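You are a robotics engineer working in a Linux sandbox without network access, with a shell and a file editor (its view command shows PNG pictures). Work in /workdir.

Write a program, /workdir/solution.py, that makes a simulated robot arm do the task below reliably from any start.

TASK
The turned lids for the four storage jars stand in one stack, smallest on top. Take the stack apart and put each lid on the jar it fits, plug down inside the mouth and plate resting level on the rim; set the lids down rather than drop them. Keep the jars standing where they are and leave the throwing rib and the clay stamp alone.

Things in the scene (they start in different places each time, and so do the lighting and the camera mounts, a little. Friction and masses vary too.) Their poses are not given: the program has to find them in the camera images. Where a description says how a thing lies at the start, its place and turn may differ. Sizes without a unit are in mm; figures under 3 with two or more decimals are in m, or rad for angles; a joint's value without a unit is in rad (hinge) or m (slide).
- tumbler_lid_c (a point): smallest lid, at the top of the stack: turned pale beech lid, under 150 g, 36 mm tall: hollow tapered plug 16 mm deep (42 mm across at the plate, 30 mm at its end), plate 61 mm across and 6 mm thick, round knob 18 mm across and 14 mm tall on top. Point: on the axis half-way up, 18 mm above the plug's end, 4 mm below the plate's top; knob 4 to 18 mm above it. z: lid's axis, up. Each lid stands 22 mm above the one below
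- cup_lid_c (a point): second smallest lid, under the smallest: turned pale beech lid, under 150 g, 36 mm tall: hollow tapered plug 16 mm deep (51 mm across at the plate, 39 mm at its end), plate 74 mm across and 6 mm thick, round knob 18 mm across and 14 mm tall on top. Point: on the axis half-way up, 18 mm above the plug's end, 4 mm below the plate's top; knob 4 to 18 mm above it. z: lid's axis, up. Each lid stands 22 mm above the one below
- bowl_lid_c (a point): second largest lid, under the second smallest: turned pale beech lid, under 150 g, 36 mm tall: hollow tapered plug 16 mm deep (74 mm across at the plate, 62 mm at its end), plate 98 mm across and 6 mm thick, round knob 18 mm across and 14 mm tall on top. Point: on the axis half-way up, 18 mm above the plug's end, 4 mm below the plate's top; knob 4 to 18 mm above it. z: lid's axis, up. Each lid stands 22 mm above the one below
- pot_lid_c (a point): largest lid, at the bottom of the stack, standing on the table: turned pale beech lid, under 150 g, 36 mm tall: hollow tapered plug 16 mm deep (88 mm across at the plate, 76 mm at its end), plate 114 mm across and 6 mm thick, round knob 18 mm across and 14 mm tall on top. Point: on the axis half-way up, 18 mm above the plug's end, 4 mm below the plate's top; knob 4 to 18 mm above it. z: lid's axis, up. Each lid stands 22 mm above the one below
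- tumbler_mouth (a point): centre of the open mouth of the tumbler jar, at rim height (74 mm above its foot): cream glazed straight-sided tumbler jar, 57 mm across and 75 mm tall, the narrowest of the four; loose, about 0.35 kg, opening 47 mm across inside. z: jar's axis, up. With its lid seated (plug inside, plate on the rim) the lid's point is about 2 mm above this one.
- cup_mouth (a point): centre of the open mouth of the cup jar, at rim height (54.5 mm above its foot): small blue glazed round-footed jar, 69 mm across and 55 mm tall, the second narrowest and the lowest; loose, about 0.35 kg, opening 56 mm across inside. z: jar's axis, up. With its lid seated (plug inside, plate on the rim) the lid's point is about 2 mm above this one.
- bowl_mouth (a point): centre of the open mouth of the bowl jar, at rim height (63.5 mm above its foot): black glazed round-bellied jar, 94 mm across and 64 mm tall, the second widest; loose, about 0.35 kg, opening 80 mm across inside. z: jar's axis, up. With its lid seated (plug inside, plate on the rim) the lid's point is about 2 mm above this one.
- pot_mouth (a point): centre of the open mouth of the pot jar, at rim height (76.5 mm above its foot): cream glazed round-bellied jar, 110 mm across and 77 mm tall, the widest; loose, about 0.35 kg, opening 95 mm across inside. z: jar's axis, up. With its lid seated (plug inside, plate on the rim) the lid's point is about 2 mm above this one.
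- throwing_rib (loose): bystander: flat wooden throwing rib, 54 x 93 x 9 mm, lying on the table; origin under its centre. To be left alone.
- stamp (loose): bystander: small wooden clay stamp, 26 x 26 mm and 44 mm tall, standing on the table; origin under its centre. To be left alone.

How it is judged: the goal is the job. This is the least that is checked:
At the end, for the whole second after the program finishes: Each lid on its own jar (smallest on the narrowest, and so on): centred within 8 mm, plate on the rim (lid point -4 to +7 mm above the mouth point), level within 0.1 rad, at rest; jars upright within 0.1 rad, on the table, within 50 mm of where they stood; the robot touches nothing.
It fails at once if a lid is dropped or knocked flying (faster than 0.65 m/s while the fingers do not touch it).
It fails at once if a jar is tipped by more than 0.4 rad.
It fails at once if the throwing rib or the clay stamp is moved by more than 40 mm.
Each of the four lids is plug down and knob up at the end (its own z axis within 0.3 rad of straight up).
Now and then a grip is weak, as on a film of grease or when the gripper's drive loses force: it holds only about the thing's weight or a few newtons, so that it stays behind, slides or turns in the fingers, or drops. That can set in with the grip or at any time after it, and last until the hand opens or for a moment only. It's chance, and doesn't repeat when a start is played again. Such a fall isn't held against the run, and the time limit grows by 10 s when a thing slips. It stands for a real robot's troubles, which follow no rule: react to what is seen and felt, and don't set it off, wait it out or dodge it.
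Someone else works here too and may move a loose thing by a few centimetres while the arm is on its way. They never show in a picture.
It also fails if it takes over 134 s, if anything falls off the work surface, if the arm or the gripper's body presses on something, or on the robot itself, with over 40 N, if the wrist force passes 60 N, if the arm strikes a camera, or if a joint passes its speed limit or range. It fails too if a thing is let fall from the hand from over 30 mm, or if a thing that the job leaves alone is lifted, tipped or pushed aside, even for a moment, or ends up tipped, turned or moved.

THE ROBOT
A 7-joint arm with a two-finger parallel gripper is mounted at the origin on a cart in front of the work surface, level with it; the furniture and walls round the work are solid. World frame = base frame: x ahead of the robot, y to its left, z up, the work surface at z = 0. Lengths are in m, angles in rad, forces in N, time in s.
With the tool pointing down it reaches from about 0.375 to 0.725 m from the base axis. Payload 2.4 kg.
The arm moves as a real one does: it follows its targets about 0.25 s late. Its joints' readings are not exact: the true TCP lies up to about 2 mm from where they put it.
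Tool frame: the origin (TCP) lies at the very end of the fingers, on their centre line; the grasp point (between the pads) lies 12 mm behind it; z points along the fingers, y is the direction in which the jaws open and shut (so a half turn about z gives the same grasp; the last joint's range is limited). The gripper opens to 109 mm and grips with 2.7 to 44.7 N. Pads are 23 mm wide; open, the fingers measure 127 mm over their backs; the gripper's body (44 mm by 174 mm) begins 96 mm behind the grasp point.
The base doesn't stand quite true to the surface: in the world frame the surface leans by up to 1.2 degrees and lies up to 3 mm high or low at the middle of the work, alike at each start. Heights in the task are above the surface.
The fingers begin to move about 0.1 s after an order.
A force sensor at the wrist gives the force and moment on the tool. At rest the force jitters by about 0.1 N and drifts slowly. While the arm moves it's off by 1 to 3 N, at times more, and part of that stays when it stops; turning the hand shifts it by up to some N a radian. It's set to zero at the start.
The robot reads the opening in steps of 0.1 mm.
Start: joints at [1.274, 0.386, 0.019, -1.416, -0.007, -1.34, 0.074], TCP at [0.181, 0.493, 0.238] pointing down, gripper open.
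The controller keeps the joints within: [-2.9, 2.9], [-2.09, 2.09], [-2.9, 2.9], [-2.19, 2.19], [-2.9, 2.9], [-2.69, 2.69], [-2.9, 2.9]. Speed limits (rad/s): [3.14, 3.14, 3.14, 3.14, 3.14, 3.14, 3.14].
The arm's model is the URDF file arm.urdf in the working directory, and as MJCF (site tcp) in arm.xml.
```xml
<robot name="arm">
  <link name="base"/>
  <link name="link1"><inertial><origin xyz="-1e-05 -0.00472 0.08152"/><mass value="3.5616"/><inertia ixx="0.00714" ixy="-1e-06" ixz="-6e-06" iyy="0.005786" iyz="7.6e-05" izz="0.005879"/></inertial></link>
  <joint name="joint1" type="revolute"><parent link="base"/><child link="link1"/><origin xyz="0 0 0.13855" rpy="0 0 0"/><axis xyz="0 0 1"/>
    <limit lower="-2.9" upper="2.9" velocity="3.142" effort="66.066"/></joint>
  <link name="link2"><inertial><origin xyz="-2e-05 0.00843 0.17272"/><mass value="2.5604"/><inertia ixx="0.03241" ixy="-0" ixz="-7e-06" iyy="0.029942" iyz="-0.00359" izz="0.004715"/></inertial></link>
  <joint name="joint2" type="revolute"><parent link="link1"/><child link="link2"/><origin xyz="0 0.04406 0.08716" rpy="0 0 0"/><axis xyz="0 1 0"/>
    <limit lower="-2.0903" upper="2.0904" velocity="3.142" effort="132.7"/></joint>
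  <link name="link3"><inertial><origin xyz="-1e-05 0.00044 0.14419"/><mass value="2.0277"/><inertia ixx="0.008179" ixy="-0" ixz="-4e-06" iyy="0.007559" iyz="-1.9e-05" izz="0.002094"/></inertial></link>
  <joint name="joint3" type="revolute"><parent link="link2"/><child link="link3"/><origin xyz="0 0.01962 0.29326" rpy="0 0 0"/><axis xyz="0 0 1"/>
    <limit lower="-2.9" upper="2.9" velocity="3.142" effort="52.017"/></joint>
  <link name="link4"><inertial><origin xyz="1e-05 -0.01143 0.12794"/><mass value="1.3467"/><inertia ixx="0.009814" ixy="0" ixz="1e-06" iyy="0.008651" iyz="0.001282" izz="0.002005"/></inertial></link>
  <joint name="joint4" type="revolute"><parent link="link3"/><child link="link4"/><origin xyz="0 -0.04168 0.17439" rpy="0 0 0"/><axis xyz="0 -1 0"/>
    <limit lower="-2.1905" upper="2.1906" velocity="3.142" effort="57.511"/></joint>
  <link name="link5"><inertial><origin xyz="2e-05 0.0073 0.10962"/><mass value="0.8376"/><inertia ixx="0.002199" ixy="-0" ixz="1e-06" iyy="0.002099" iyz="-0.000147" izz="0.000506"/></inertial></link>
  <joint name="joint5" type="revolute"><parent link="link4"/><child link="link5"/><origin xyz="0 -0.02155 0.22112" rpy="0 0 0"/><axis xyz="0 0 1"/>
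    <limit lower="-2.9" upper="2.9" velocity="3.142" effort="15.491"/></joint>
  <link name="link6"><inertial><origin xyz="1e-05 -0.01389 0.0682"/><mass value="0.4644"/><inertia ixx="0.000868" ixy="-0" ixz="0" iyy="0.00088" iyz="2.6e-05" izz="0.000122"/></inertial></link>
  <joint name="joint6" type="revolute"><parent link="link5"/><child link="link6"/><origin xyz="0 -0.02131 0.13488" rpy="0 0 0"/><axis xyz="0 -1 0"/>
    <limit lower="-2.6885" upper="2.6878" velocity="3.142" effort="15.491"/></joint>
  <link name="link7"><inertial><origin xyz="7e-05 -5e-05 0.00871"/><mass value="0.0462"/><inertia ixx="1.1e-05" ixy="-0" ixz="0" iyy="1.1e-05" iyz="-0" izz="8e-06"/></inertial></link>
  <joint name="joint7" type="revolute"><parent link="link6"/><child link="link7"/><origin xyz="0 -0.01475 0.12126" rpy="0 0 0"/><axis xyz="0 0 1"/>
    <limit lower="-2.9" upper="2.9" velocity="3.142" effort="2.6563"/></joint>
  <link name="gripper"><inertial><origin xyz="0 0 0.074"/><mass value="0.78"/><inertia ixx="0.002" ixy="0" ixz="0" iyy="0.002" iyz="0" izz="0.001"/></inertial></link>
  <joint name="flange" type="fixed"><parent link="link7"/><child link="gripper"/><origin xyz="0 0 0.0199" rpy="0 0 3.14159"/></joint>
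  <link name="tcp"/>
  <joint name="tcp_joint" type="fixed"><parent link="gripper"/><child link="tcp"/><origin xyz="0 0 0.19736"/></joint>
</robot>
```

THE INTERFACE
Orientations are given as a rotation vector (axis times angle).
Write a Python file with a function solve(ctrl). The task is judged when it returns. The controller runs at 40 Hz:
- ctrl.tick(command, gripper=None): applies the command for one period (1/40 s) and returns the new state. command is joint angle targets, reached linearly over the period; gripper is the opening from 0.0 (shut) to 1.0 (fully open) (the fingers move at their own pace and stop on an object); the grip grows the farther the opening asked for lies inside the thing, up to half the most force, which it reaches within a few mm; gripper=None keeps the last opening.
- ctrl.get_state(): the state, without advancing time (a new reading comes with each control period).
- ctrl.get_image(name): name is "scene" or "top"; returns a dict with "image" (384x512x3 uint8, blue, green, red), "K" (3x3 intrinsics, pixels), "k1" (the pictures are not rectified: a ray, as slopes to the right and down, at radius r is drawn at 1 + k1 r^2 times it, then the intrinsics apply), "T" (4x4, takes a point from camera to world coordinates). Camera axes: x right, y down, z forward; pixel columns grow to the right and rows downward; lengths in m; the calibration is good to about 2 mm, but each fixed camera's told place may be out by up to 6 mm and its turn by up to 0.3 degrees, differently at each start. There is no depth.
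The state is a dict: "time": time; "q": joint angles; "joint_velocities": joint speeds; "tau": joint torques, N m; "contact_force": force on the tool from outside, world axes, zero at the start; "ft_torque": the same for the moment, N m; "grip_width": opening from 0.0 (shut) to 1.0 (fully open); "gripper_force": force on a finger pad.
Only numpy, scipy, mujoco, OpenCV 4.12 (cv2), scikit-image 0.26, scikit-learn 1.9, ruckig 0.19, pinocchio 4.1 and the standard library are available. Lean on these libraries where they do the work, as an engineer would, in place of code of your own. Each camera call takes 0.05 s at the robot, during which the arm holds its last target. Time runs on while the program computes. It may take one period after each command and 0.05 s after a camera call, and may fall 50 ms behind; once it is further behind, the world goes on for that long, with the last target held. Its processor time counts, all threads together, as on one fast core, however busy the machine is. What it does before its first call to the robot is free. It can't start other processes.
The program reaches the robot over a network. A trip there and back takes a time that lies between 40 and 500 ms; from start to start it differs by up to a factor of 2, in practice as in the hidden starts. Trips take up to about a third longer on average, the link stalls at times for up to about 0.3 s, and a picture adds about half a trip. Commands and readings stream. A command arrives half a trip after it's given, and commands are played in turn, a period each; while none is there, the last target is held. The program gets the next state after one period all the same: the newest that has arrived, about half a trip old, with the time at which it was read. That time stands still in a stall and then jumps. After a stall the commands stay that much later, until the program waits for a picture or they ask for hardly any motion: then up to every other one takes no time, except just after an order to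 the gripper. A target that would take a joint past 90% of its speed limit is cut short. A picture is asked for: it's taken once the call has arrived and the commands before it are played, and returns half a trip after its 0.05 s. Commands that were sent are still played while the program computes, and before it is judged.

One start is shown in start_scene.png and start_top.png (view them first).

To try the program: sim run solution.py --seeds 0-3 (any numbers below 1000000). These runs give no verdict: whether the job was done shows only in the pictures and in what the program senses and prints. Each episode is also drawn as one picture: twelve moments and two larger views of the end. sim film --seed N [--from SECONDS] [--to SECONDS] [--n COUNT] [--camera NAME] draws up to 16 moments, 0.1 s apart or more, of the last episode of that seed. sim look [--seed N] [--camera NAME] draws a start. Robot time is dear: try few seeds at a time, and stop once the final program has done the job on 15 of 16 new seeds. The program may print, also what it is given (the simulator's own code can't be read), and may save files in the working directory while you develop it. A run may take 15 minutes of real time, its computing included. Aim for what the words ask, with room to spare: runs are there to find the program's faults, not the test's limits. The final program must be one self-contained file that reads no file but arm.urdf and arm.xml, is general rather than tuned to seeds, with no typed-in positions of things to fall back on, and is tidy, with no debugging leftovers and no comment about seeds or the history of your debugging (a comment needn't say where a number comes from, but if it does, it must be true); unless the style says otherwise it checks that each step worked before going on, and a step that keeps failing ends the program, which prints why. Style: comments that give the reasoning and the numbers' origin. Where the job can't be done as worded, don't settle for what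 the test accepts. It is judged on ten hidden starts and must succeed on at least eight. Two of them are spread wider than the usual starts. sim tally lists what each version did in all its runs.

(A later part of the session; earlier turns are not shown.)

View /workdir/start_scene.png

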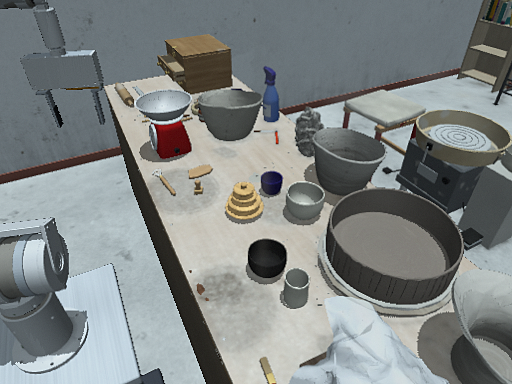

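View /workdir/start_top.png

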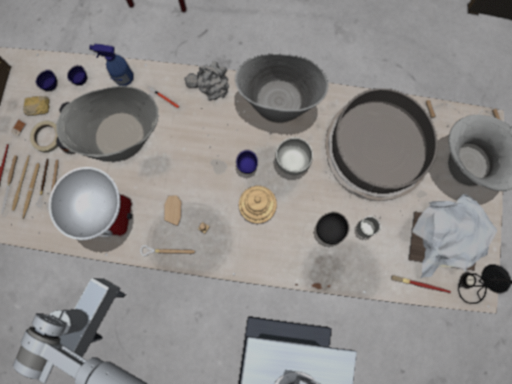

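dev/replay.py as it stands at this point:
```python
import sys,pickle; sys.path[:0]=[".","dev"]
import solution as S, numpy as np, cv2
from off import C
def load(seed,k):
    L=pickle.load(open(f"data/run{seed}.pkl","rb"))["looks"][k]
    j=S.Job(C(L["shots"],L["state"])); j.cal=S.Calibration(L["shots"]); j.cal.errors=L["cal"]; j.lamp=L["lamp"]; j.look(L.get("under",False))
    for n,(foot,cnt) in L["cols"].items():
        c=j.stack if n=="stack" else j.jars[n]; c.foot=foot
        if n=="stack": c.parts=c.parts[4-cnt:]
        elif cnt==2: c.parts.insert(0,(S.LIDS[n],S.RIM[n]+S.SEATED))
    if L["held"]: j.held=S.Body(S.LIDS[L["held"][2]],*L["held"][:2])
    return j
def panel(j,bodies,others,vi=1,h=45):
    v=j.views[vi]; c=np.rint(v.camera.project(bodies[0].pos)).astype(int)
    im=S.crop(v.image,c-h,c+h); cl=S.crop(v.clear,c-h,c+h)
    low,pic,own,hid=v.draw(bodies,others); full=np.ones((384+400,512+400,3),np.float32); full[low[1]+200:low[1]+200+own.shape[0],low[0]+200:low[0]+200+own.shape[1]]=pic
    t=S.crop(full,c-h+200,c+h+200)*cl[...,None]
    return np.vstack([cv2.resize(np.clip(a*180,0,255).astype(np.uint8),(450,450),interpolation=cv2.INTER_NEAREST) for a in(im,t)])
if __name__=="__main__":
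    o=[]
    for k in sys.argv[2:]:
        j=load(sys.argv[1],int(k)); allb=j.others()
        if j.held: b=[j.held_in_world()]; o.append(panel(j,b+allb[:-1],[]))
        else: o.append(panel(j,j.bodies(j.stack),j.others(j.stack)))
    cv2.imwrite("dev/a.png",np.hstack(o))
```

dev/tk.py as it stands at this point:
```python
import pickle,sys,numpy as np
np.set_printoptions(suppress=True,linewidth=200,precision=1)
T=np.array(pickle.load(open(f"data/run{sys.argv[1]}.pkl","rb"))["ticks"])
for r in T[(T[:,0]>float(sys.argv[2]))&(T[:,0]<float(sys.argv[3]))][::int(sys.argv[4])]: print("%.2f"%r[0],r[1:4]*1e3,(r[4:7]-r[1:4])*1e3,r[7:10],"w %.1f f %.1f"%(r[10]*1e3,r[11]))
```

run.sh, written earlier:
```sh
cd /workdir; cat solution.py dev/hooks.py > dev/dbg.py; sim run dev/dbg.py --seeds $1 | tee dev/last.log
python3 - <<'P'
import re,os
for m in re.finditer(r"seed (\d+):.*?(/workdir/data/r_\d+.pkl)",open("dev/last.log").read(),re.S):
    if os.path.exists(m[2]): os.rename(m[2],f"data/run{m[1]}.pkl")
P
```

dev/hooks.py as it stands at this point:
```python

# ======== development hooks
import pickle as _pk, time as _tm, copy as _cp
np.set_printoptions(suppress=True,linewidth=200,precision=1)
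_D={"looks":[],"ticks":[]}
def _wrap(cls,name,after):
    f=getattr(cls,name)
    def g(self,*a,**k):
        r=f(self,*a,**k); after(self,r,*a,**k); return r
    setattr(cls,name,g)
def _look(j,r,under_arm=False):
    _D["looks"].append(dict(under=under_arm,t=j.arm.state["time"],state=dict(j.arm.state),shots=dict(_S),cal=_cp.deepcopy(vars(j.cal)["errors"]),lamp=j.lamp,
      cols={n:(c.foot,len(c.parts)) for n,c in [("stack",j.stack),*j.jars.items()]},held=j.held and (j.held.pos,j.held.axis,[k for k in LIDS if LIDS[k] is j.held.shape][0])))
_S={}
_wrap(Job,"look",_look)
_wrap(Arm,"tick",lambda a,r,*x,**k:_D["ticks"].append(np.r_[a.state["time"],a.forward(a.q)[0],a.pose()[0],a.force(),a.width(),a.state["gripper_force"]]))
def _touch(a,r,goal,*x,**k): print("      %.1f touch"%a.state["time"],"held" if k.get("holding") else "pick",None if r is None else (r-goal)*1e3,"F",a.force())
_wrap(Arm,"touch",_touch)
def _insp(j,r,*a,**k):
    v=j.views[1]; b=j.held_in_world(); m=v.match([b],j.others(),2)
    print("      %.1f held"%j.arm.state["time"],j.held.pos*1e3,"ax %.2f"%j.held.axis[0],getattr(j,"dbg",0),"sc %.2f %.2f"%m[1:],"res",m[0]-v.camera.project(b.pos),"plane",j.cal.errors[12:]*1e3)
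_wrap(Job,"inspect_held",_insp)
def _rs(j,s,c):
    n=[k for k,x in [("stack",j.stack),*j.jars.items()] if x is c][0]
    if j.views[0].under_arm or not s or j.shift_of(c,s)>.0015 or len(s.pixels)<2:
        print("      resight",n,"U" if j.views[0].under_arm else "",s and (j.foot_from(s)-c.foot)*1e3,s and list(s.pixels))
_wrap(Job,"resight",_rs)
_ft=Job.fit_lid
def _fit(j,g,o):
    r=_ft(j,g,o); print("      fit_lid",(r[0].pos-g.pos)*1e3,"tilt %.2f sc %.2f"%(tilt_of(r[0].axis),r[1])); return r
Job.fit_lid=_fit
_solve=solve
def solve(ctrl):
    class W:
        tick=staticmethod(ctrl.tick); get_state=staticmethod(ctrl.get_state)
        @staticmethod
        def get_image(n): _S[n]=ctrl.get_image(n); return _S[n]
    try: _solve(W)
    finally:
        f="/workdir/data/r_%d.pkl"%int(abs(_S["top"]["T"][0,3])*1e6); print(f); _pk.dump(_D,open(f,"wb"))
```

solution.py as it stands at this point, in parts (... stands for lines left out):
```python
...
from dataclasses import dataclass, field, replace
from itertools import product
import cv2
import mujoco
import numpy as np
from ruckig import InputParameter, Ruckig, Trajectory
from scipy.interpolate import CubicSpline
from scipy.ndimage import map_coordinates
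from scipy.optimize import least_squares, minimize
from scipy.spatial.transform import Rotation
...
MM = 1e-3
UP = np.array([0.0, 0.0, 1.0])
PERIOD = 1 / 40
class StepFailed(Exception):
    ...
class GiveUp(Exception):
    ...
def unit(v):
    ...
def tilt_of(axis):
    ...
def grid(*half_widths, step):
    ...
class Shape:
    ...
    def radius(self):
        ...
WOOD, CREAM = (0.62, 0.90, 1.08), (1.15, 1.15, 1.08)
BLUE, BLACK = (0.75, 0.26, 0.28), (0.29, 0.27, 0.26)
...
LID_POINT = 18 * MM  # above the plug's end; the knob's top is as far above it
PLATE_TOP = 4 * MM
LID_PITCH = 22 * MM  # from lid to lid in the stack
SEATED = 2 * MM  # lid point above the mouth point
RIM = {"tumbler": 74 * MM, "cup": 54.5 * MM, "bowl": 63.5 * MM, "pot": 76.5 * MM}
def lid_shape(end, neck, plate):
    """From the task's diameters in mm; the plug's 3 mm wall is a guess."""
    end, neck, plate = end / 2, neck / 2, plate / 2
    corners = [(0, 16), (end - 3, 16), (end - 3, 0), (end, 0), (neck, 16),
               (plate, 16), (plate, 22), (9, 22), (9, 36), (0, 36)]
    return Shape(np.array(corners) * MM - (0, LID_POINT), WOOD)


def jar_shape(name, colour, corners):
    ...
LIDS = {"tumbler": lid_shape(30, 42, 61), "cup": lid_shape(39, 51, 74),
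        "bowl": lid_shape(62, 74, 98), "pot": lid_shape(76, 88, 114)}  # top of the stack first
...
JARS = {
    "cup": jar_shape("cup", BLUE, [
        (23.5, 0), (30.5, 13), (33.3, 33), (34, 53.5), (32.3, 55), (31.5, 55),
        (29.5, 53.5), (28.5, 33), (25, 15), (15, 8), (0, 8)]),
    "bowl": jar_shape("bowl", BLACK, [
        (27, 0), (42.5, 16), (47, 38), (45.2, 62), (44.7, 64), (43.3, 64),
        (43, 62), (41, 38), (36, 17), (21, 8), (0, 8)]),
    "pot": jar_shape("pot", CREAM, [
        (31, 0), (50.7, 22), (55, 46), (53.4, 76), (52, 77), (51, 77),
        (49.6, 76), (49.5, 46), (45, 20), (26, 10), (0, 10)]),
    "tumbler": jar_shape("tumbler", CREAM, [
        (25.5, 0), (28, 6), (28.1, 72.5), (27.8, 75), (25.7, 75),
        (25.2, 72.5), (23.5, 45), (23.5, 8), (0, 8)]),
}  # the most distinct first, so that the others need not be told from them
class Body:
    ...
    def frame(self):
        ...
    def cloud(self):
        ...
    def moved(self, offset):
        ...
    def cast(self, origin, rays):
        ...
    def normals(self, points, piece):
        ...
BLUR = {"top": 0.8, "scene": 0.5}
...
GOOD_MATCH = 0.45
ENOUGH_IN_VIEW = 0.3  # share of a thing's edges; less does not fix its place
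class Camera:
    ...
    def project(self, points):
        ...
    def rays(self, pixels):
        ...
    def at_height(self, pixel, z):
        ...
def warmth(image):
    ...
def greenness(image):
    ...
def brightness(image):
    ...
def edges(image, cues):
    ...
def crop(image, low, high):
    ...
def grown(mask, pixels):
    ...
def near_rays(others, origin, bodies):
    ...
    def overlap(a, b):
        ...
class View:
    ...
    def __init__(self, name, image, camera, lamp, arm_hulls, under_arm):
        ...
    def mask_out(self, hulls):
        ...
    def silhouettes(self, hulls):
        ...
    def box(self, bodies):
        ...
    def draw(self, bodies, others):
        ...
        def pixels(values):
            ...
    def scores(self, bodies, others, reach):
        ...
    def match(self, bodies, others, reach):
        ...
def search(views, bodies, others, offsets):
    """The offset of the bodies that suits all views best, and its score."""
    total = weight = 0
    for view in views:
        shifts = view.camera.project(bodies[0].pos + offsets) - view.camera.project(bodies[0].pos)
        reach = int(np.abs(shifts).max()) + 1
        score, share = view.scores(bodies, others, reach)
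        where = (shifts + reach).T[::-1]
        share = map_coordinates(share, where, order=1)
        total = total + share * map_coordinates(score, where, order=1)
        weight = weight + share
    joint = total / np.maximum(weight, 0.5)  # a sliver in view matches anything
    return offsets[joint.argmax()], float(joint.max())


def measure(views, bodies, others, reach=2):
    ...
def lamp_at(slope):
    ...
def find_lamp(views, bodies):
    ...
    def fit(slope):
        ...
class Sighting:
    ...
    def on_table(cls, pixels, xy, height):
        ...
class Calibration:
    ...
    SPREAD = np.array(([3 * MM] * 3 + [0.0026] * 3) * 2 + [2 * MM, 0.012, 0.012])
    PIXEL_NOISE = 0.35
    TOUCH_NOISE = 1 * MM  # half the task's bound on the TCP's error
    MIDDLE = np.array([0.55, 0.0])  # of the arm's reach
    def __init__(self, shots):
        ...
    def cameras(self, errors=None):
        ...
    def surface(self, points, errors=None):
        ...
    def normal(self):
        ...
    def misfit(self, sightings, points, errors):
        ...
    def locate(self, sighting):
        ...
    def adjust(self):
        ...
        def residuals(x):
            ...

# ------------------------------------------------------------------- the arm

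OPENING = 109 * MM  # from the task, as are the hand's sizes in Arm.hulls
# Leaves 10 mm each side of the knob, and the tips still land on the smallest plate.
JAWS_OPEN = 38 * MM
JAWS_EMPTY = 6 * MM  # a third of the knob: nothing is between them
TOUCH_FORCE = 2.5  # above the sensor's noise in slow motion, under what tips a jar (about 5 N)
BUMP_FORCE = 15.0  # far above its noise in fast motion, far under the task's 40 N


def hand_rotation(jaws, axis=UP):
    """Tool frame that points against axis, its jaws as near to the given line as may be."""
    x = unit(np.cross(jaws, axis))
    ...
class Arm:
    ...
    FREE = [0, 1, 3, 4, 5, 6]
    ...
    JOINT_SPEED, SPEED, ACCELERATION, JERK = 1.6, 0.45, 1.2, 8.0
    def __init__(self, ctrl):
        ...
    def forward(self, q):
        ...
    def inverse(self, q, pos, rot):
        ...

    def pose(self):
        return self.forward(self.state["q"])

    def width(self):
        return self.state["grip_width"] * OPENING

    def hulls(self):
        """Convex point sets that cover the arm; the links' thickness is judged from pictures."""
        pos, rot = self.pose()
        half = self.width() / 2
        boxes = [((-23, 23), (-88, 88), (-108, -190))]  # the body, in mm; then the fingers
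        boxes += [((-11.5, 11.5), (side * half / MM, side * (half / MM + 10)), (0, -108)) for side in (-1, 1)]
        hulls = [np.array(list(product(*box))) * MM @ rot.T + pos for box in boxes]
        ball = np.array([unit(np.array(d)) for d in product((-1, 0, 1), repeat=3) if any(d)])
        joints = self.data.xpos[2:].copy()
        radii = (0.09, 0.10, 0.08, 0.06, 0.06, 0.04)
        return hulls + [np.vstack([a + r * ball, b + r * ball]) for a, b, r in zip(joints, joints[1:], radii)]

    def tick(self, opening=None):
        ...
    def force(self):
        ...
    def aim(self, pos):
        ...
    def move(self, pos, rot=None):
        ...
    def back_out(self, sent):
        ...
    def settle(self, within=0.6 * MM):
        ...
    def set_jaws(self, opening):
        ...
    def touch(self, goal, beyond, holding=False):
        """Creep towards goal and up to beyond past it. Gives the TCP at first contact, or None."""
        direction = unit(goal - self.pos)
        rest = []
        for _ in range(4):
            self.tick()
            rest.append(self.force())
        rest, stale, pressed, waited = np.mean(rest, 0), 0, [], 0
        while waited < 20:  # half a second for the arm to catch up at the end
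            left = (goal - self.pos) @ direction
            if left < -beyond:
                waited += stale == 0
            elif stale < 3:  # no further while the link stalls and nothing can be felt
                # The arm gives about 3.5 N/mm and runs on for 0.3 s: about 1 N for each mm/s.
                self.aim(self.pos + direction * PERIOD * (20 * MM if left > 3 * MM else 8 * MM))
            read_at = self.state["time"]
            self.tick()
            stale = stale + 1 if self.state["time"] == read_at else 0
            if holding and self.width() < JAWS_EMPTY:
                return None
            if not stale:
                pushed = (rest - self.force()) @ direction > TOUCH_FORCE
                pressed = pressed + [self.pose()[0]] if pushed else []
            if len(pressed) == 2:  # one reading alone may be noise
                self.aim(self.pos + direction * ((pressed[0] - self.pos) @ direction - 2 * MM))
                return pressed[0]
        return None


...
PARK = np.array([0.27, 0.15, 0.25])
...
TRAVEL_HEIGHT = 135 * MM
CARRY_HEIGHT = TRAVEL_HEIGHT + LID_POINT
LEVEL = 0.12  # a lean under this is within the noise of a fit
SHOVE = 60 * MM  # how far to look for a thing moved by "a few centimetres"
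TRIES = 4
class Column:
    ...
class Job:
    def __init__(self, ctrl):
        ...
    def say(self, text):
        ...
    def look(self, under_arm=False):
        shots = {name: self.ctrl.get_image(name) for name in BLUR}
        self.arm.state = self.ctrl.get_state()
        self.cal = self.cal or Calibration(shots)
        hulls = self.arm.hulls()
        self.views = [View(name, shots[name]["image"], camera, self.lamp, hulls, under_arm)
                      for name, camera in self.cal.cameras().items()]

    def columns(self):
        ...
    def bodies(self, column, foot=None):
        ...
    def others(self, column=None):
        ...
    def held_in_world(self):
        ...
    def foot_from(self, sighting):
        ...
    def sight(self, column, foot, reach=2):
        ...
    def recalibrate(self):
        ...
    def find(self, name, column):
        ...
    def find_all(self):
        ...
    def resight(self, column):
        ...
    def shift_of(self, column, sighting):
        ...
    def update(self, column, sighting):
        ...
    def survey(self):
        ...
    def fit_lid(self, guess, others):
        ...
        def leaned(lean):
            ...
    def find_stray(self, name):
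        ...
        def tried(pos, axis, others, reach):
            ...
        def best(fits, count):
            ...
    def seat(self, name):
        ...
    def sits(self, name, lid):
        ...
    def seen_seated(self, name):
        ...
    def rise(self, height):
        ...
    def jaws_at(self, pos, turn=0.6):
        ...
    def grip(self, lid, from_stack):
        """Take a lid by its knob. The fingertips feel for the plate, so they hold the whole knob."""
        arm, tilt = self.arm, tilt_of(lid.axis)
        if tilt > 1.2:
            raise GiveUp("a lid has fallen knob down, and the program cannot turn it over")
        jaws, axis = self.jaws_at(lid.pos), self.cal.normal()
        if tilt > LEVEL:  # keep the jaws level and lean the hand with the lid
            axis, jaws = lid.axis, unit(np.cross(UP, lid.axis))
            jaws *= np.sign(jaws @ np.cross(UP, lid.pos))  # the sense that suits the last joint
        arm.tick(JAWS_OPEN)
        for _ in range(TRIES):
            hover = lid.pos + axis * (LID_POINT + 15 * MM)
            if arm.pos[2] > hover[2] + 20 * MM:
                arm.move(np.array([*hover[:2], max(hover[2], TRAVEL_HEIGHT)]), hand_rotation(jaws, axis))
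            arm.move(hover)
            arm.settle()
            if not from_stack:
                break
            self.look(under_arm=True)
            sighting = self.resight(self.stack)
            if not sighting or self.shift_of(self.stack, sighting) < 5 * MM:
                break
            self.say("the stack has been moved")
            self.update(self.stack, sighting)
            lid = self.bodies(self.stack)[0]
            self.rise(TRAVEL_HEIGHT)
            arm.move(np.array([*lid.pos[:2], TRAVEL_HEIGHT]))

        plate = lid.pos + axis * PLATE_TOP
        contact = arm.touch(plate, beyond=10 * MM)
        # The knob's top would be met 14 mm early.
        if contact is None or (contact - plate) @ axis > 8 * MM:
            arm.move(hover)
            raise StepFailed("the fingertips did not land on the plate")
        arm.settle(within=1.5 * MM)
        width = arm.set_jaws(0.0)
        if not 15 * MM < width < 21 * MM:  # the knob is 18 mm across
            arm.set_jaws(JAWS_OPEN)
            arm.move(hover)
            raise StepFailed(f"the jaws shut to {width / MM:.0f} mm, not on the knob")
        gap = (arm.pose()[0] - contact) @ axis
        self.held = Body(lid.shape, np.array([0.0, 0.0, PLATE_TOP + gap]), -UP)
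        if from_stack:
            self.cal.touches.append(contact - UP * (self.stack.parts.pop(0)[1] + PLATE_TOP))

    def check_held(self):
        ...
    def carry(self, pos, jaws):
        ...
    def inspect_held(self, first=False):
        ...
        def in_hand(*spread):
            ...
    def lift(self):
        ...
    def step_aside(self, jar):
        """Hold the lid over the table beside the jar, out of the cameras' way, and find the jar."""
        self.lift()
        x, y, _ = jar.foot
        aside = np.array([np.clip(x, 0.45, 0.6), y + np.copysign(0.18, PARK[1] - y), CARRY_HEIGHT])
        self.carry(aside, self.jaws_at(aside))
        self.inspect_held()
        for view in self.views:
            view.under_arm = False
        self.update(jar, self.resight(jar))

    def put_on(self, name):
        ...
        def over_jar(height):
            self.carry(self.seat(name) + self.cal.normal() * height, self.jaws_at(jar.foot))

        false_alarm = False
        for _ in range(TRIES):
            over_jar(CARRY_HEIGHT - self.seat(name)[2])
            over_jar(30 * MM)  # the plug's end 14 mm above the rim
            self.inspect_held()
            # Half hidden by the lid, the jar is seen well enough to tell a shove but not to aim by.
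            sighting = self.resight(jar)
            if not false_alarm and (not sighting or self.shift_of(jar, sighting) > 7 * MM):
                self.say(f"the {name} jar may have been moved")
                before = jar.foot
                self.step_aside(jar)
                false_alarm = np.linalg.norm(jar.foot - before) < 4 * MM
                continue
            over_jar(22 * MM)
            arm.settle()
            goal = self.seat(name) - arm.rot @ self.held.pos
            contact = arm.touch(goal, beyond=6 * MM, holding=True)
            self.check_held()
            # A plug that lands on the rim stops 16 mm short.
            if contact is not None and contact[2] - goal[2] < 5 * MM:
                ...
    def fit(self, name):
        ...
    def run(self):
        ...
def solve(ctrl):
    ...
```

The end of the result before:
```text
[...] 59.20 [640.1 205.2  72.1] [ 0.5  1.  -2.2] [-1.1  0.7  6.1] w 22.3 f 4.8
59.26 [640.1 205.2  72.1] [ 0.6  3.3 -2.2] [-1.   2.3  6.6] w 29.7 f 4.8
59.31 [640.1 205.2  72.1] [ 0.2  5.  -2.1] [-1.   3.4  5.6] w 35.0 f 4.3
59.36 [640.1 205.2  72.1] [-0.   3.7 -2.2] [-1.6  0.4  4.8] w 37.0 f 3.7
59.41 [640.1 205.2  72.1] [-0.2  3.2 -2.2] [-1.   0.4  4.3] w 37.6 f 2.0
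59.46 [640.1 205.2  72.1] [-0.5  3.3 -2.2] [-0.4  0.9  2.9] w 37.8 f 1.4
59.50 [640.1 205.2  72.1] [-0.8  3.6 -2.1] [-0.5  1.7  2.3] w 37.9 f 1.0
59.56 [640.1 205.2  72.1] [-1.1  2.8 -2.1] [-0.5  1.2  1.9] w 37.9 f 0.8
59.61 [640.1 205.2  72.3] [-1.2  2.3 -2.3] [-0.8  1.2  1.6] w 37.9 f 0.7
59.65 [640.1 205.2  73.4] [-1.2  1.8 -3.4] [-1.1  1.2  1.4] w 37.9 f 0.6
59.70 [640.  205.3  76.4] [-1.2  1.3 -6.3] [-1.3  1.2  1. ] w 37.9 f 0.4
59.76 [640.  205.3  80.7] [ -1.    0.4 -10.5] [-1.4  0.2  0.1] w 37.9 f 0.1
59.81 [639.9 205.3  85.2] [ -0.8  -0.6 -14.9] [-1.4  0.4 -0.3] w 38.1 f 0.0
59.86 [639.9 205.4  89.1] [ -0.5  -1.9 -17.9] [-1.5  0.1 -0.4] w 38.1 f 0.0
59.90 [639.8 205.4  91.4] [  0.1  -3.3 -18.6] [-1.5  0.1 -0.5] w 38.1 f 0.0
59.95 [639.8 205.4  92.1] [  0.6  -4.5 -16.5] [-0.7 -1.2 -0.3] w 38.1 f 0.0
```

```bash
cd /workdir; cat > dev/t6.py <<'E'
from replay import *
np.set_printoptions(suppress=True,precision=1)
o=[]
for seed,k,n in [(3,3,"tumbler"),(3,4,"tumbler"),(2,4,"tumbler"),(1,10,"bowl")]:
    j=load(seed,k); b=j.bodies(j.jars[n])
    if j.held: b=[j.held_in_world()]+b
    o.append(panel(j,b,[],1,26))
cv2.imwrite("dev/a.png",np.hstack(o))
E
python3 dev/t6.py; sim film --seed 3 --from 18 --to 20 --n 8
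```

View /workdir/dev/a.png

```text
picture: /workdir/pics/part_0_3.png
```

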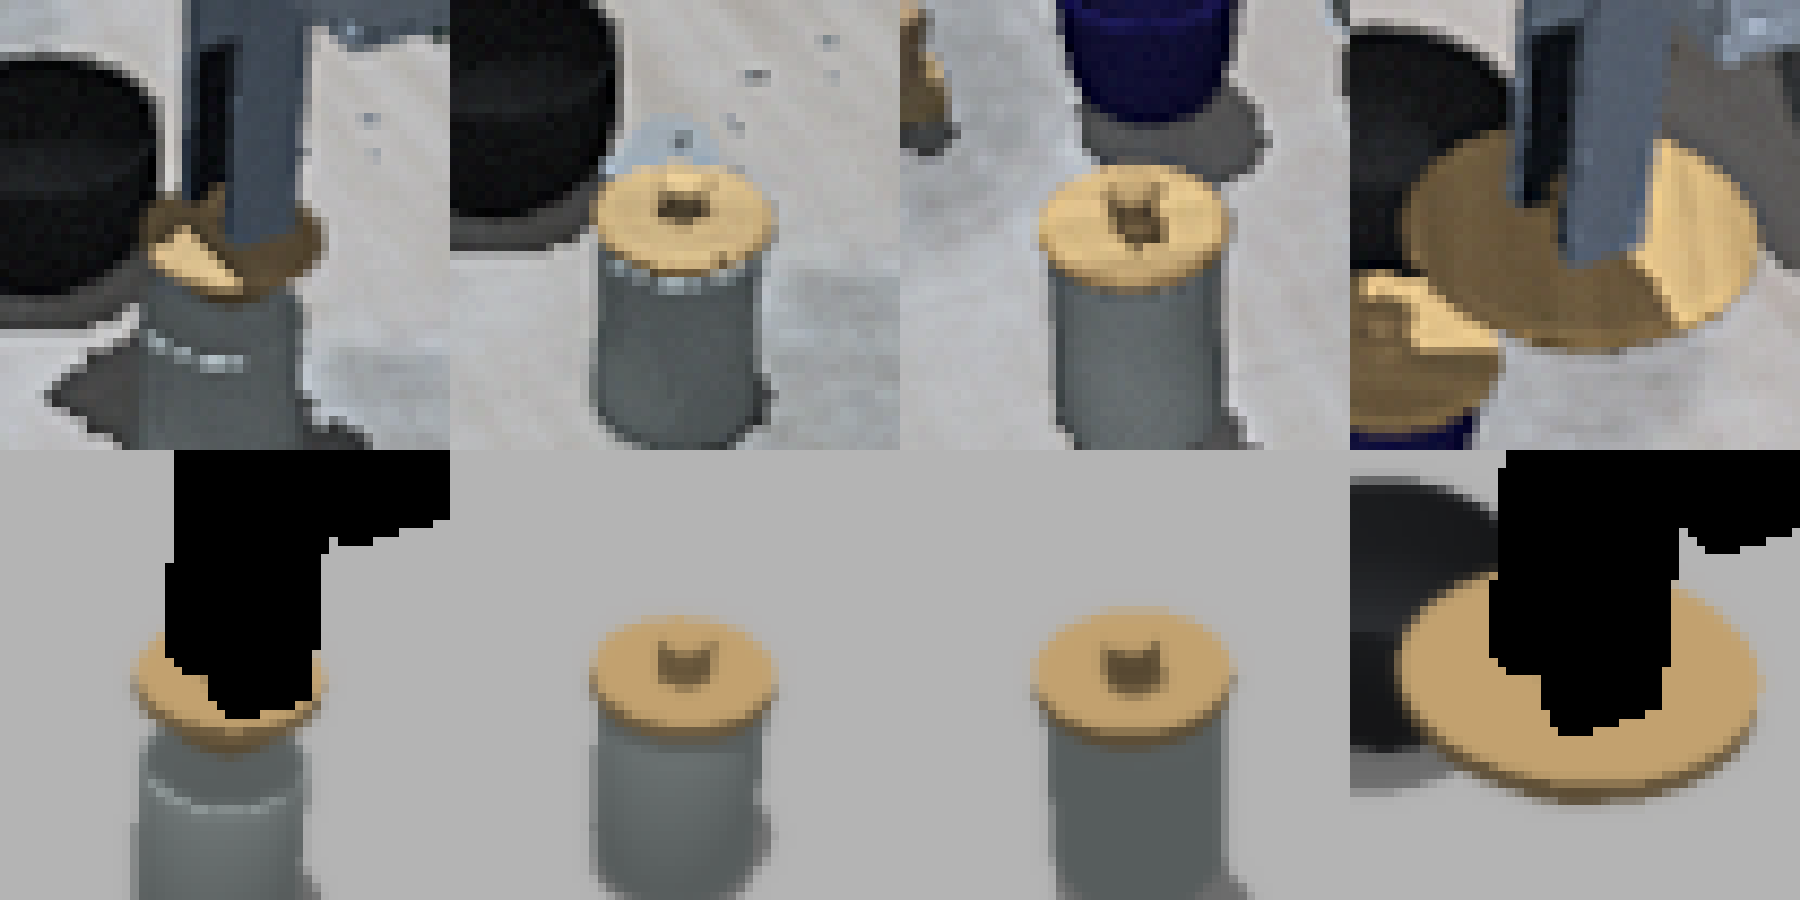

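```bash
cd /workdir; cat > dev/fit4.py <<'E'
from replay import *
from scipy.optimize import minimize
np.set_printoptions(suppress=True,precision=2)
items=[]
for seed in range(4):
    for k,L in enumerate(pickle.load(open(f"data/run{seed}.pkl","rb"))["looks"]):
        if k==0: continue
        j=load(seed,k)
        if j.held: items.append(("held",j.views[1],L["held"][2],j.held_in_world(),j.others()))
        elif not L["under"]:
            for n,c in j.jars.items():
                if len(c.parts)==2 and (k+seed)%2: 
                    for v in j.views: items.append(("seat"+v.name,v,n,j.bodies(c)[0],[j.bodies(c)[1]]+j.others(c)))
D={"tumbler":(30,42,61),"cup":(39,51,74),"bowl":(62,74,98),"pot":(76,88,114)}
def mk(n,x):
    e,k,p=np.array(D[n])/2; p+=x[0]; a,b=abs(x[1])+.01,abs(x[2])+.01; e+=x[3]
    c=[(0,16),(e-3,16),(e-3,0),(e,0),(k,16),(p-a,16),(p,16+min(a,2.9)),(p,22-min(b,2.9)),(p-b,22),(9,22),(9,36),(0,36)]
    return S.Shape(np.array(c)*1e-3-(0,.018),S.WOOD)
def f(x,rep=False):
    r={}
    for kind,v,n,b,o in items:
        b.shape=mk(n,x); px,sc,_=v.match([b],o,1); 
        r.setdefault(kind,[]).append((sc,*(px-v.camera.project(b.pos)))); b.pos=v.camera.at_height(px,b.pos[2])
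    if rep: print(x,{k:np.mean(v,0) for k,v in r.items()})
    return -sum(np.mean(v,0)[0] for v in r.values())
f(np.zeros(4),1);f(np.zeros(4),1)
for x in([0,1,1,0],[0,2,2,0],[0,3,0,0],[0,0,3,0],[0,3,3,0],[-.5,1,1,0],[-.5,2,2,0],[0,2,2,-2],[0,2,2,2]):
    f(x); print(f(x,1))
E
OMP_NUM_THREADS=1 python3 dev/fit4.py
```

```text
[0. 0. 0. 0.] {'held': array([ 0.86, -0.06, -0.17]), 'seattop': array([0.87, 0.09, 0.15]), 'seatscene': array([0.82, 0.1 , 0.14])}
[0. 0. 0. 0.] {'held': array([ 0.88, -0.02, -0.  ]), 'seattop': array([ 0.88,  0.  , -0.  ]), 'seatscene': array([0.83, 0.02, 0.01])}
[0, 1, 1, 0] {'held': array([ 0.9 , -0.01, -0.  ]), 'seattop': array([ 0.88,  0.  , -0.  ]), 'seatscene': array([0.86, 0.  , 0.  ])}
-2.638172426803864
[0, 2, 2, 0] {'held': array([ 0.91,  0.  , -0.  ]), 'seattop': array([ 0.89, -0.  , -0.  ]), 'seatscene': array([ 0.87, -0.  , -0.  ])}
-2.6684648257525847
[0, 3, 0, 0] {'held': array([ 0.9 , -0.  ,  0.01]), 'seattop': array([ 0.88,  0.  , -0.  ]), 'seatscene': array([0.86, 0.  , 0.02])}
-2.630989930049621
[0, 0, 3, 0] {'held': array([ 0.91,  0.01, -0.  ]), 'seattop': array([ 0.89,  0.  , -0.  ]), 'seatscene': array([0.86, 0.  , 0.03])}
-2.6571002124465086
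[0, 3, 3, 0] {'held': array([0.92, 0.  , 0.01]), 'seattop': array([ 0.89, -0.  , -0.01]), 'seatscene': array([0.88, 0.01, 0.02])}
-2.680181586487408
[-0.5, 1, 1, 0] {'held': array([ 0.91, -0.01, -0.  ]), 'seattop': array([ 0.89,  0.  , -0.  ]), 'seatscene': array([0.86, 0.  , 0.  ])}
-2.6569655904157914
[-0.5, 2, 2, 0] {'held': array([ 0.92,  0.  , -0.  ]), 'seattop': array([0.88, 0.  , 0.  ]), 'seatscene': array([ 0.88, -0.  ,  0.  ])}
-2.675095043558488
[0, 2, 2, -2] {'held': array([0.91, 0.01, 0.  ]), 'seattop': array([0.89, 0.  , 0.  ]), 'seatscene': array([ 0.87, -0.  , -0.  ])}
-2.6715804282675455
[0, 2, 2, 2] {'held': array([ 0.9 , -0.  , -0.01]), 'seattop': array([ 0.89, -0.  ,  0.  ]), 'seatscene': array([ 0.87, -0.  ,  0.01])}
-2.6557915343001564
```

```bash
cd /workdir; python3 - <<'E'
s=open("solution.py").read()
def rep(a,b):
    global s
    assert s.count(a)==1,(s.count(a),a)
    s=s.replace(a,b)
rep('''the plug's 3 mm wall is a guess."""''','''the rounded edge is from pictures, the plug's wall a guess."""''')
rep("(plate, 16), (plate, 22), (9, 22)","(plate - 3, 16), (plate, 19), (plate - 3, 22), (9, 22)")
rep("map_coordinates(score, where, order=1)",'map_coordinates(score, where, order=3, mode="nearest")')
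rep('''                self.aim(self.pos + direction * ((pressed[0] - self.pos) @ direction - 2 * MM))
                return pressed[0]
        return None
''','''                # Joint friction keeps the arm pressing until its target is 3 mm or more back.
                self.aim(self.pos + direction * ((pressed[0] - self.pos) @ direction - 4.5 * MM))
                return pressed[0]
        return None

    def ease_off(self, contact, gap):
        """After touch(): wait until the tool has come free, then hold it gap short of the contact."""
        back = -self.rot[:, 2]
        for _ in range(40):
            self.tick()
            if (self.pose()[0] - contact) @ back > gap / 3:
                break
        self.aim(self.pos + back * ((contact - self.pos) @ back + gap))
        self.settle(within=1 * MM)
''')
rep('''        arm.settle(within=1.5 * MM)
        width = arm.set_jaws(0.0)
''','''        arm.ease_off(contact, gap=1.5 * MM)  # tips that rub on the plate would drag it
        width = arm.set_jaws(0.0)
        if arm.state["gripper_force"] < FIRM_GRIP:
            self.say("the grip is weak; taking hold again")
            arm.set_jaws(JAWS_OPEN)
            width = arm.set_jaws(0.0)
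''')
rep('''TOUCH_FORCE =''','''FIRM_GRIP = 11.0  # half of what shutting the jaws on a knob gives
TOUCH_FORCE =''')
rep('''    def hulls(self):
        """Convex point sets that cover the arm; the links' thickness is judged from pictures."""
        pos, rot = self.pose()
''','''    def hulls(self, q):
        """Convex point sets that cover the arm; the links' thickness is judged from pictures."""
        pos, rot = self.forward(q)
''')
rep("hulls = self.arm.hulls()",'hulls = self.arm.hulls(self.arm.state["q"])')
rep('''        x, y, _ = jar.foot
        aside = np.array([np.clip(x, 0.45, 0.6), y + np.copysign(0.18, PARK[1] - y), CARRY_HEIGHT])
''','''        mouth = self.bodies(jar)[0].pos + grid(40 * MM, 40 * MM, 0, step=20 * MM)

        def hiding(place):
            q = self.arm.inverse(self.arm.q, place, hand_rotation(self.jaws_at(place)))
            hulls = self.arm.hulls(q) + [Body(self.held.shape, place).cloud()]
            hidden = [map_coordinates(view.silhouettes(hulls), view.camera.project(mouth).T[::-1], order=0).mean()
                      for view in self.views]
            return sum(hidden) + np.linalg.norm(place - jar.foot)

        # Places in the middle of the reach, so that a lid that slipped would land on the table.
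        places = grid(0.07, 0.24, 0, step=0.07) + (0.5, 0.1, CARRY_HEIGHT)
        aside = min((p for p in places if 0.15 < np.linalg.norm((p - jar.foot)[:2]) < 0.3), key=hiding)
''')
open("solution.py","w").write(s)
h=open("dev/hooks.py").read()
h=h.replace('''v=j.views[1]; b=j.held_in_world(); m=v.match([b],j.others(),2)''','pass').replace(',"sc %.2f %.2f"%m[1:],"res",m[0]-v.camera.project(b.pos)','')
open("dev/hooks.py","w").write(h)
E
cp dev/hooks.py dev/hooks0.py; cat >> dev/hooks.py <<'E'
_t=Arm.touch
def _t2(a,goal,beyond,holding=False):
    if holding:
        d=np.array([0,-.0055,0]); a.move(a.pos+d); a.settle(); goal=goal+d
    return _t(a,goal,beyond,holding)
Arm.touch=_t2
E
sed -i 's/contact\[2\] - goal\[2\] < 5 \* MM/contact[2] - goal[2] < 13 * MM/' solution.py; bash dev/run.sh 2;  sed -i 's/contact\[2\] - goal\[2\] < 13 \* MM/contact[2] - goal[2] < 5 * MM/' solution.py; cp dev/hooks0.py dev/hooks.py
```

```text
seed 2: ran (86.14 s, 8.69 s of it while the program computed)
  peaks (forces smoothed over 0.04 s; joint_speed as a share of its limit): {'wrist_N': 12.1, 'joint_speed': 0.49}
  printed:
          resight stack U [-1.1 -0.  -0.1] ['scene']
          9.5 touch pick [ 0.1 -0.3  0.4] F [-0.4 -0.1  3.7]
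          13.4 held [-0.9 -0.   6.4] ax 0.00 [0.96] plane [ 0.3 11.8 -1.9]
          16.5 held [-2.4 -0.   6.2] ax 0.00 [0.99, 0.87, 0.84, 0.76, 0.73] plane [-0.2 11.3 -4.7]
          resight tumbler U [-0.4  0.2  0.2] ['scene']
          20.6 touch pick [0.3 0.3 0.1] F [-0.9  0.6  4.3]
          resight tumbler  [-0.  -2.8  0.1] ['top', 'scene']
          fit_lid [ 0.  0. -1.] tilt 0.03 sc 0.84
      23.9 s  the tumbler lid is on its jar
          resight stack U [-0.1 -0.3 -0.1] ['scene']
          30.1 touch pick [ 0.1 -0.2  0.1] F [-0.4 -0.2  4.2]
          36.3 held [-2.6 -0.   5.4] ax -0.00 [0.9, 0.81, 0.79, 0.73, 0.7] plane [-0.3 10.8 -5.3]
          resight cup U [ 0.9  0.9 -0. ] ['scene']
          40.6 touch pick [ 0.2  0.1 -0.2] F [-0.4 -0.5  2.8]
          resight cup  [-0.8 -4.3 -0. ] ['top', 'scene']
          fit_lid [ 0.  0. -1.] tilt 0.01 sc 0.90
      44.3 s  the cup lid is on its jar
          resight stack U [-0.6  0.2 -0.1] ['scene']
          50.8 touch pick [ 0.1 -0.1  0.2] F [-0.4  0.1  3.4]
          55.9 held [-2.4 -0.   6.2] ax 0.00 [0.98, 0.76, 0.76, 0.62, 0.65] plane [-0.3 10.5 -5.8]
          resight bowl U [-0.5  0.3 -0. ] ['scene']
          59.8 touch pick [-0.2  0.1  1.4] F [-0.6  0.3  2.7]
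          resight bowl  [-0.3 -2.4  0.1] ['top', 'scene']
          fit_lid [0. 0. 0.] tilt 0.02 sc 0.84
      63.5 s  the bowl lid is on its jar
          resight stack U [-0.2  0.2 -0.1] ['scene']
          70.2 touch pick [ 0.  -0.1  0.4] F [-0.7  0.5  4.9]
          76.0 held [-1.6 -0.   6.2] ax 0.00 [0.97, 0.66, 0.76, 0.54, 0.66] plane [ 0.2 14.9 -6.7]
          resight pot U [-0.5  0.4 -0.1] ['scene']
          79.8 touch pick [ 0.1 -0.   0.6] F [-0.3 -0.2  2.4]
          resight pot  [ 0.2 -4.2 -0. ] ['top', 'scene']
          fit_lid [0. 0. 0.] tilt 0.02 sc 0.89
      83.7 s  the pot lid is on its jar
      83.7 s  done: all four lids are seated
    /workdir/data/r_284893.pkl
seed 2 drawn, picture: /workdir/pics/film_33_2.png
1 run
```

```bash
cd /workdir; cat > dev/t7.py <<'E'
from replay import *
np.set_printoptions(suppress=True,precision=1)
for seed in map(int,sys.argv[1:]):
    Ls=pickle.load(open(f"data/run{seed}.pkl","rb"))["looks"]
    for k,L in enumerate(Ls):
        if not L["held"]: continue
        j=load(seed,k); j.cal.errors=Ls[-1]["cal"]; v=j.views[1]; v.camera=j.cal.cameras()["scene"]; b=j.held_in_world()
        px=S.measure([v],[b],j.others(),4)["scene"]; pos,rot=j.arm.pose()
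        p=j.cal.locate(S.Sighting({"scene":px},b.pos,rot.T/np.array([[20],[.1],[20]])*1e3,False))
        print(seed,k,L["held"][2],"prior",L["held"][0]*1e3,"seen",(p-pos)@rot*1e3, "w %.1f"%(j.arm.width()*1e3))
    print(Ls[-1]["cal"]*1e3)
E
python3 dev/t7.py 3 1 0; python3 dev/tk.py 3 9.1 12.4 3
```

```text
3 2 tumbler prior [0. 0. 6.] seen [-1.2  0.   9.8] w 17.0
3 3 tumbler prior [-3.   0.   6.1] seen [-1.7  0.   8.7] w 17.0
3 6 cup prior [0. 0. 6.] seen [-0.6  0.   6.4] w 17.2
3 9 bowl prior [0. 0. 6.] seen [-0.3 -0.   5.3] w 17.2
3 12 pot prior [0. 0. 6.] seen [-0.4 -0.   6. ] w 17.2
[-0.4  1.  -1.2  1.3  0.5  0.6 -1.3 -5.1  3.4  1.8 -0.4 -0.5  0.7 19.  -6.8]
1 2 tumbler prior [0. 0. 6.] seen [-1.  -0.   5.5] w 17.2
1 3 tumbler prior [ 1.2 -0.   5.9] seen [ 0.5 -0.   5.6] w 17.2
1 6 cup prior [0. 0. 4.] seen [ 0.2 -0.   3.5] w 17.3
1 9 bowl prior [0.  0.  3.9] seen [1.5 0.  3.5] w 17.3
1 10 bowl prior [1.5 0.  3.9] seen [2.4 0.  4.6] w 17.3
1 11 bowl prior [1.5 0.  4.4] seen [ 1.6 -0.   3.7] w 17.3
1 14 pot prior [0.  0.  3.9] seen [2.1 0.  4.9] w 17.3
[ 1.3 -3.6  1.2 -4.1 -1.7  0.1 -0.9  1.4 -0.4 -0.4  1.1 -0.3  0.4 14.7 -8.7]
0 2 tumbler prior [0. 0. 6.] seen [0.6 0.  6.7] w 17.2
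0 3 tumbler prior [0.6 0.  5.9] seen [-0.9 -0.   4.7] w 17.2
0 7 cup prior [0. 0. 6.] seen [-1.7 -0.   6.1] w 17.2
0 10 bowl prior [0.  0.  4.1] seen [0.7 0.  4.8] w 17.3
0 13 pot prior [0.  0.  3.9] seen [0.8 0.  5. ] w 17.3
[-2.1 -0.   0.2 -0.1  1.9 -0.3  0.5 -0.  -2.6 -1.6  0.1  0.   0.2 12.6 -7.2]
9.12 [470.4 -48.9  85.3] [0.  0.  2.8] [ 0.4 -0.5 -0.3] w 38.1 f 0.0
9.19 [470.4 -48.9  84.7] [-0.   0.1  2.7] [ 0.  -0.5  0.1] w 38.1 f 0.0
9.27 [470.4 -48.9  84.1] [0.2 0.1 2.9] [-0.4 -0.1  1.9] w 38.1 f 1.0
9.34 [470.4 -48.8  88.9] [ 0.2 -0.  -2.2] [-0.5 -0.   4.2] w 38.1 f 2.1
9.42 [470.4 -48.8  88.9] [ 0.2 -0.  -2.4] [-0.6  0.3  6.6] w 38.1 f 3.4
9.49 [470.4 -48.8  88.9] [ 0.2 -0.  -2.5] [-0.3 -0.   7.3] w 38.1 f 3.7
9.56 [470.4 -48.8  88.9] [ 0.2  0.  -2.5] [-0.2 -0.2  7.6] w 38.1 f 3.7
9.64 [470.4 -48.8  88.9] [ 0.2  0.  -2.5] [-0.3  0.2  7.5] w 38.1 f 3.8
9.71 [470.4 -48.8  88.9] [ 0.   0.  -2.5] [ 0.3 -0.1  6.8] w 38.1 f 3.4
9.79 [470.4 -48.8  88.9] [-0.1  0.  -2.4] [0.6 0.1 5.5] w 38.1 f 2.7
9.87 [470.4 -48.8  88.9] [-0.2  0.  -2.3] [0.7 0.  4.8] w 38.1 f 2.4
9.93 [470.4 -48.8  88.9] [-0.4 -0.  -2.2] [ 0.7 -0.5  4.2] w 38.1 f 2.0
10.02 [470.4 -48.8  88.9] [-0.8 -0.  -1.9] [0.7 0.1 2. ] w 38.1 f 1.2
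10.09 [470.4 -48.8  88.9] [-1.2 -0.1 -1.7] [ 0.4 -0.   1. ] w 38.1 f 0.6
10.17 [470.4 -48.8  88.9] [-1.3 -0.3 -1.5] [ 0.3 -0.2  0.1] w 38.1 f 0.1
10.24 [470.4 -48.8  88.9] [-1.4 -0.3 -1.4] [ 0.3 -0.7 -0.2] w 38.1 f 0.0
10.32 [470.4 -48.8  88.9] [-1.1 -0.3 -1. ] [-0.2 -0.9 -0.2] w 38.1 f 0.0
10.39 [470.4 -48.8  88.9] [-0.8 -0.3 -0.7] [-0.1 -0.1 -0.3] w 38.1 f 0.0
10.47 [470.4 -48.8  88.9] [-0.6 -0.3 -0.4] [-0.3 -0.3 -0.4] w 38.1 f 0.0
10.54 [470.4 -48.8  88.9] [-0.4 -0.2 -0.3] [-0.1 -0.3  0.1] w 38.1 f 0.0
10.62 [470.4 -48.8  88.9] [-0.3 -0.2 -0.2] [-0.4 -0.7 -0.4] w 33.0 f 0.0
10.69 [470.4 -48.8  88.9] [-0.2 -0.2 -0.1] [-0.1 -0.4 -0.2] w 23.2 f 0.0
10.77 [470.4 -48.8  88.9] [-0.2 -0.2 -0.1] [-0.  -0.3 -0.4] w 17.2 f 22.3
10.84 [470.4 -48.8  88.9] [-0.2 -0.2 -0. ] [-0.  -0.3 -0.5] w 17.2 f 22.3
10.92 [470.4 -48.8  89. ] [-0.2 -0.2 -0.2] [-0.2 -0.6 -0.2] w 17.2 f 22.3
10.99 [470.4 -48.8  91.5] [-0.2 -0.2 -2.7] [-0.1 -0.4 -0.4] w 17.2 f 22.3
11.07 [470.4 -48.8  99.4] [ -0.1  -0.2 -10.5] [-0.  -0.4 -0.7] w 17.2 f 22.3
11.08 [470.4 -48.8 112.7] [ -0.1  -0.2 -23.7] [ 0.1 -0.2 -1. ] w 17.2 f 22.3
11.22 [470.4 -48.8 128.2] [ -0.2  -0.2 -36.4] [-0.2 -0.2 -0.1] w 17.2 f 22.3
11.29 [470.4 -48.8 142.6] [ -0.1  -0.2 -47.8] [-0.6 -0.4 -1.5] w 17.2 f 22.3
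11.37 [470.4 -48.8 152.5] [ -0.3  -0.2 -52.6] [ 0.5  0.1 -0.8] w 17.2 f 22.3
11.44 [470.4 -48.8 156.5] [ -0.1  -0.2 -48.1] [-0.9  0.2 -0.8] w 17.2 f 22.3
11.52 [470.4 -48.8 157. ] [  0.3  -0.2 -37.8] [-0.1  0.3 -0.7] w 17.2 f 22.3
11.59 [470.4 -48.8 157. ] [  0.6  -0.2 -26.6] [-0.  -0.3 -0.6] w 17.2 f 22.3
11.67 [470.4 -48.8 157. ] [  0.8  -0.2 -17. ] [ 0.5 -0.6 -0.7] w 17.2 f 22.3
11.74 [470.4 -48.8 157.1] [  0.7  -0.1 -10.4] [ 0.4  0.5 -1.1] w 17.2 f 22.3
11.82 [470.4 -48.8 157.2] [ 0.4 -0.1 -6.3] [-0.4 -0.5 -1.5] w 17.2 f 22.3
11.89 [470.4 -48.8 157.4] [ 0.2 -0.1 -4. ] [ 0.9 -0.2 -0.5] w 17.2 f 22.3
11.97 [470.4 -48.8 157.6] [ 0.  -0.1 -2.7] [ 0.1  0.1 -1.3] w 17.2 f 22.3
12.04 [470.4 -48.8 157.8] [-0.1 -0.1 -2. ] [ 0.1 -0.5 -1.1] w 17.2 f 22.3
12.12 [470.3 -48.8 158.1] [-0.1 -0.1 -1.7] [0.3 0.2 0.3] w 17.2 f 22.3
12.19 [470.3 -48.8 158.3] [-0.1 -0.1 -1.5] [-0.2 -1.  -0.1] w 17.2 f 22.3
12.27 [470.3 -48.8 158.5] [-0.1 -0.1 -1.3] [-0.6  0.2  0. ] w 17.2 f 22.3
12.34 [470.3 -48.8 158.7] [-0.2 -0.1 -1.2] [-0.2 -1.  -0.4] w 17.2 f 22.3
```

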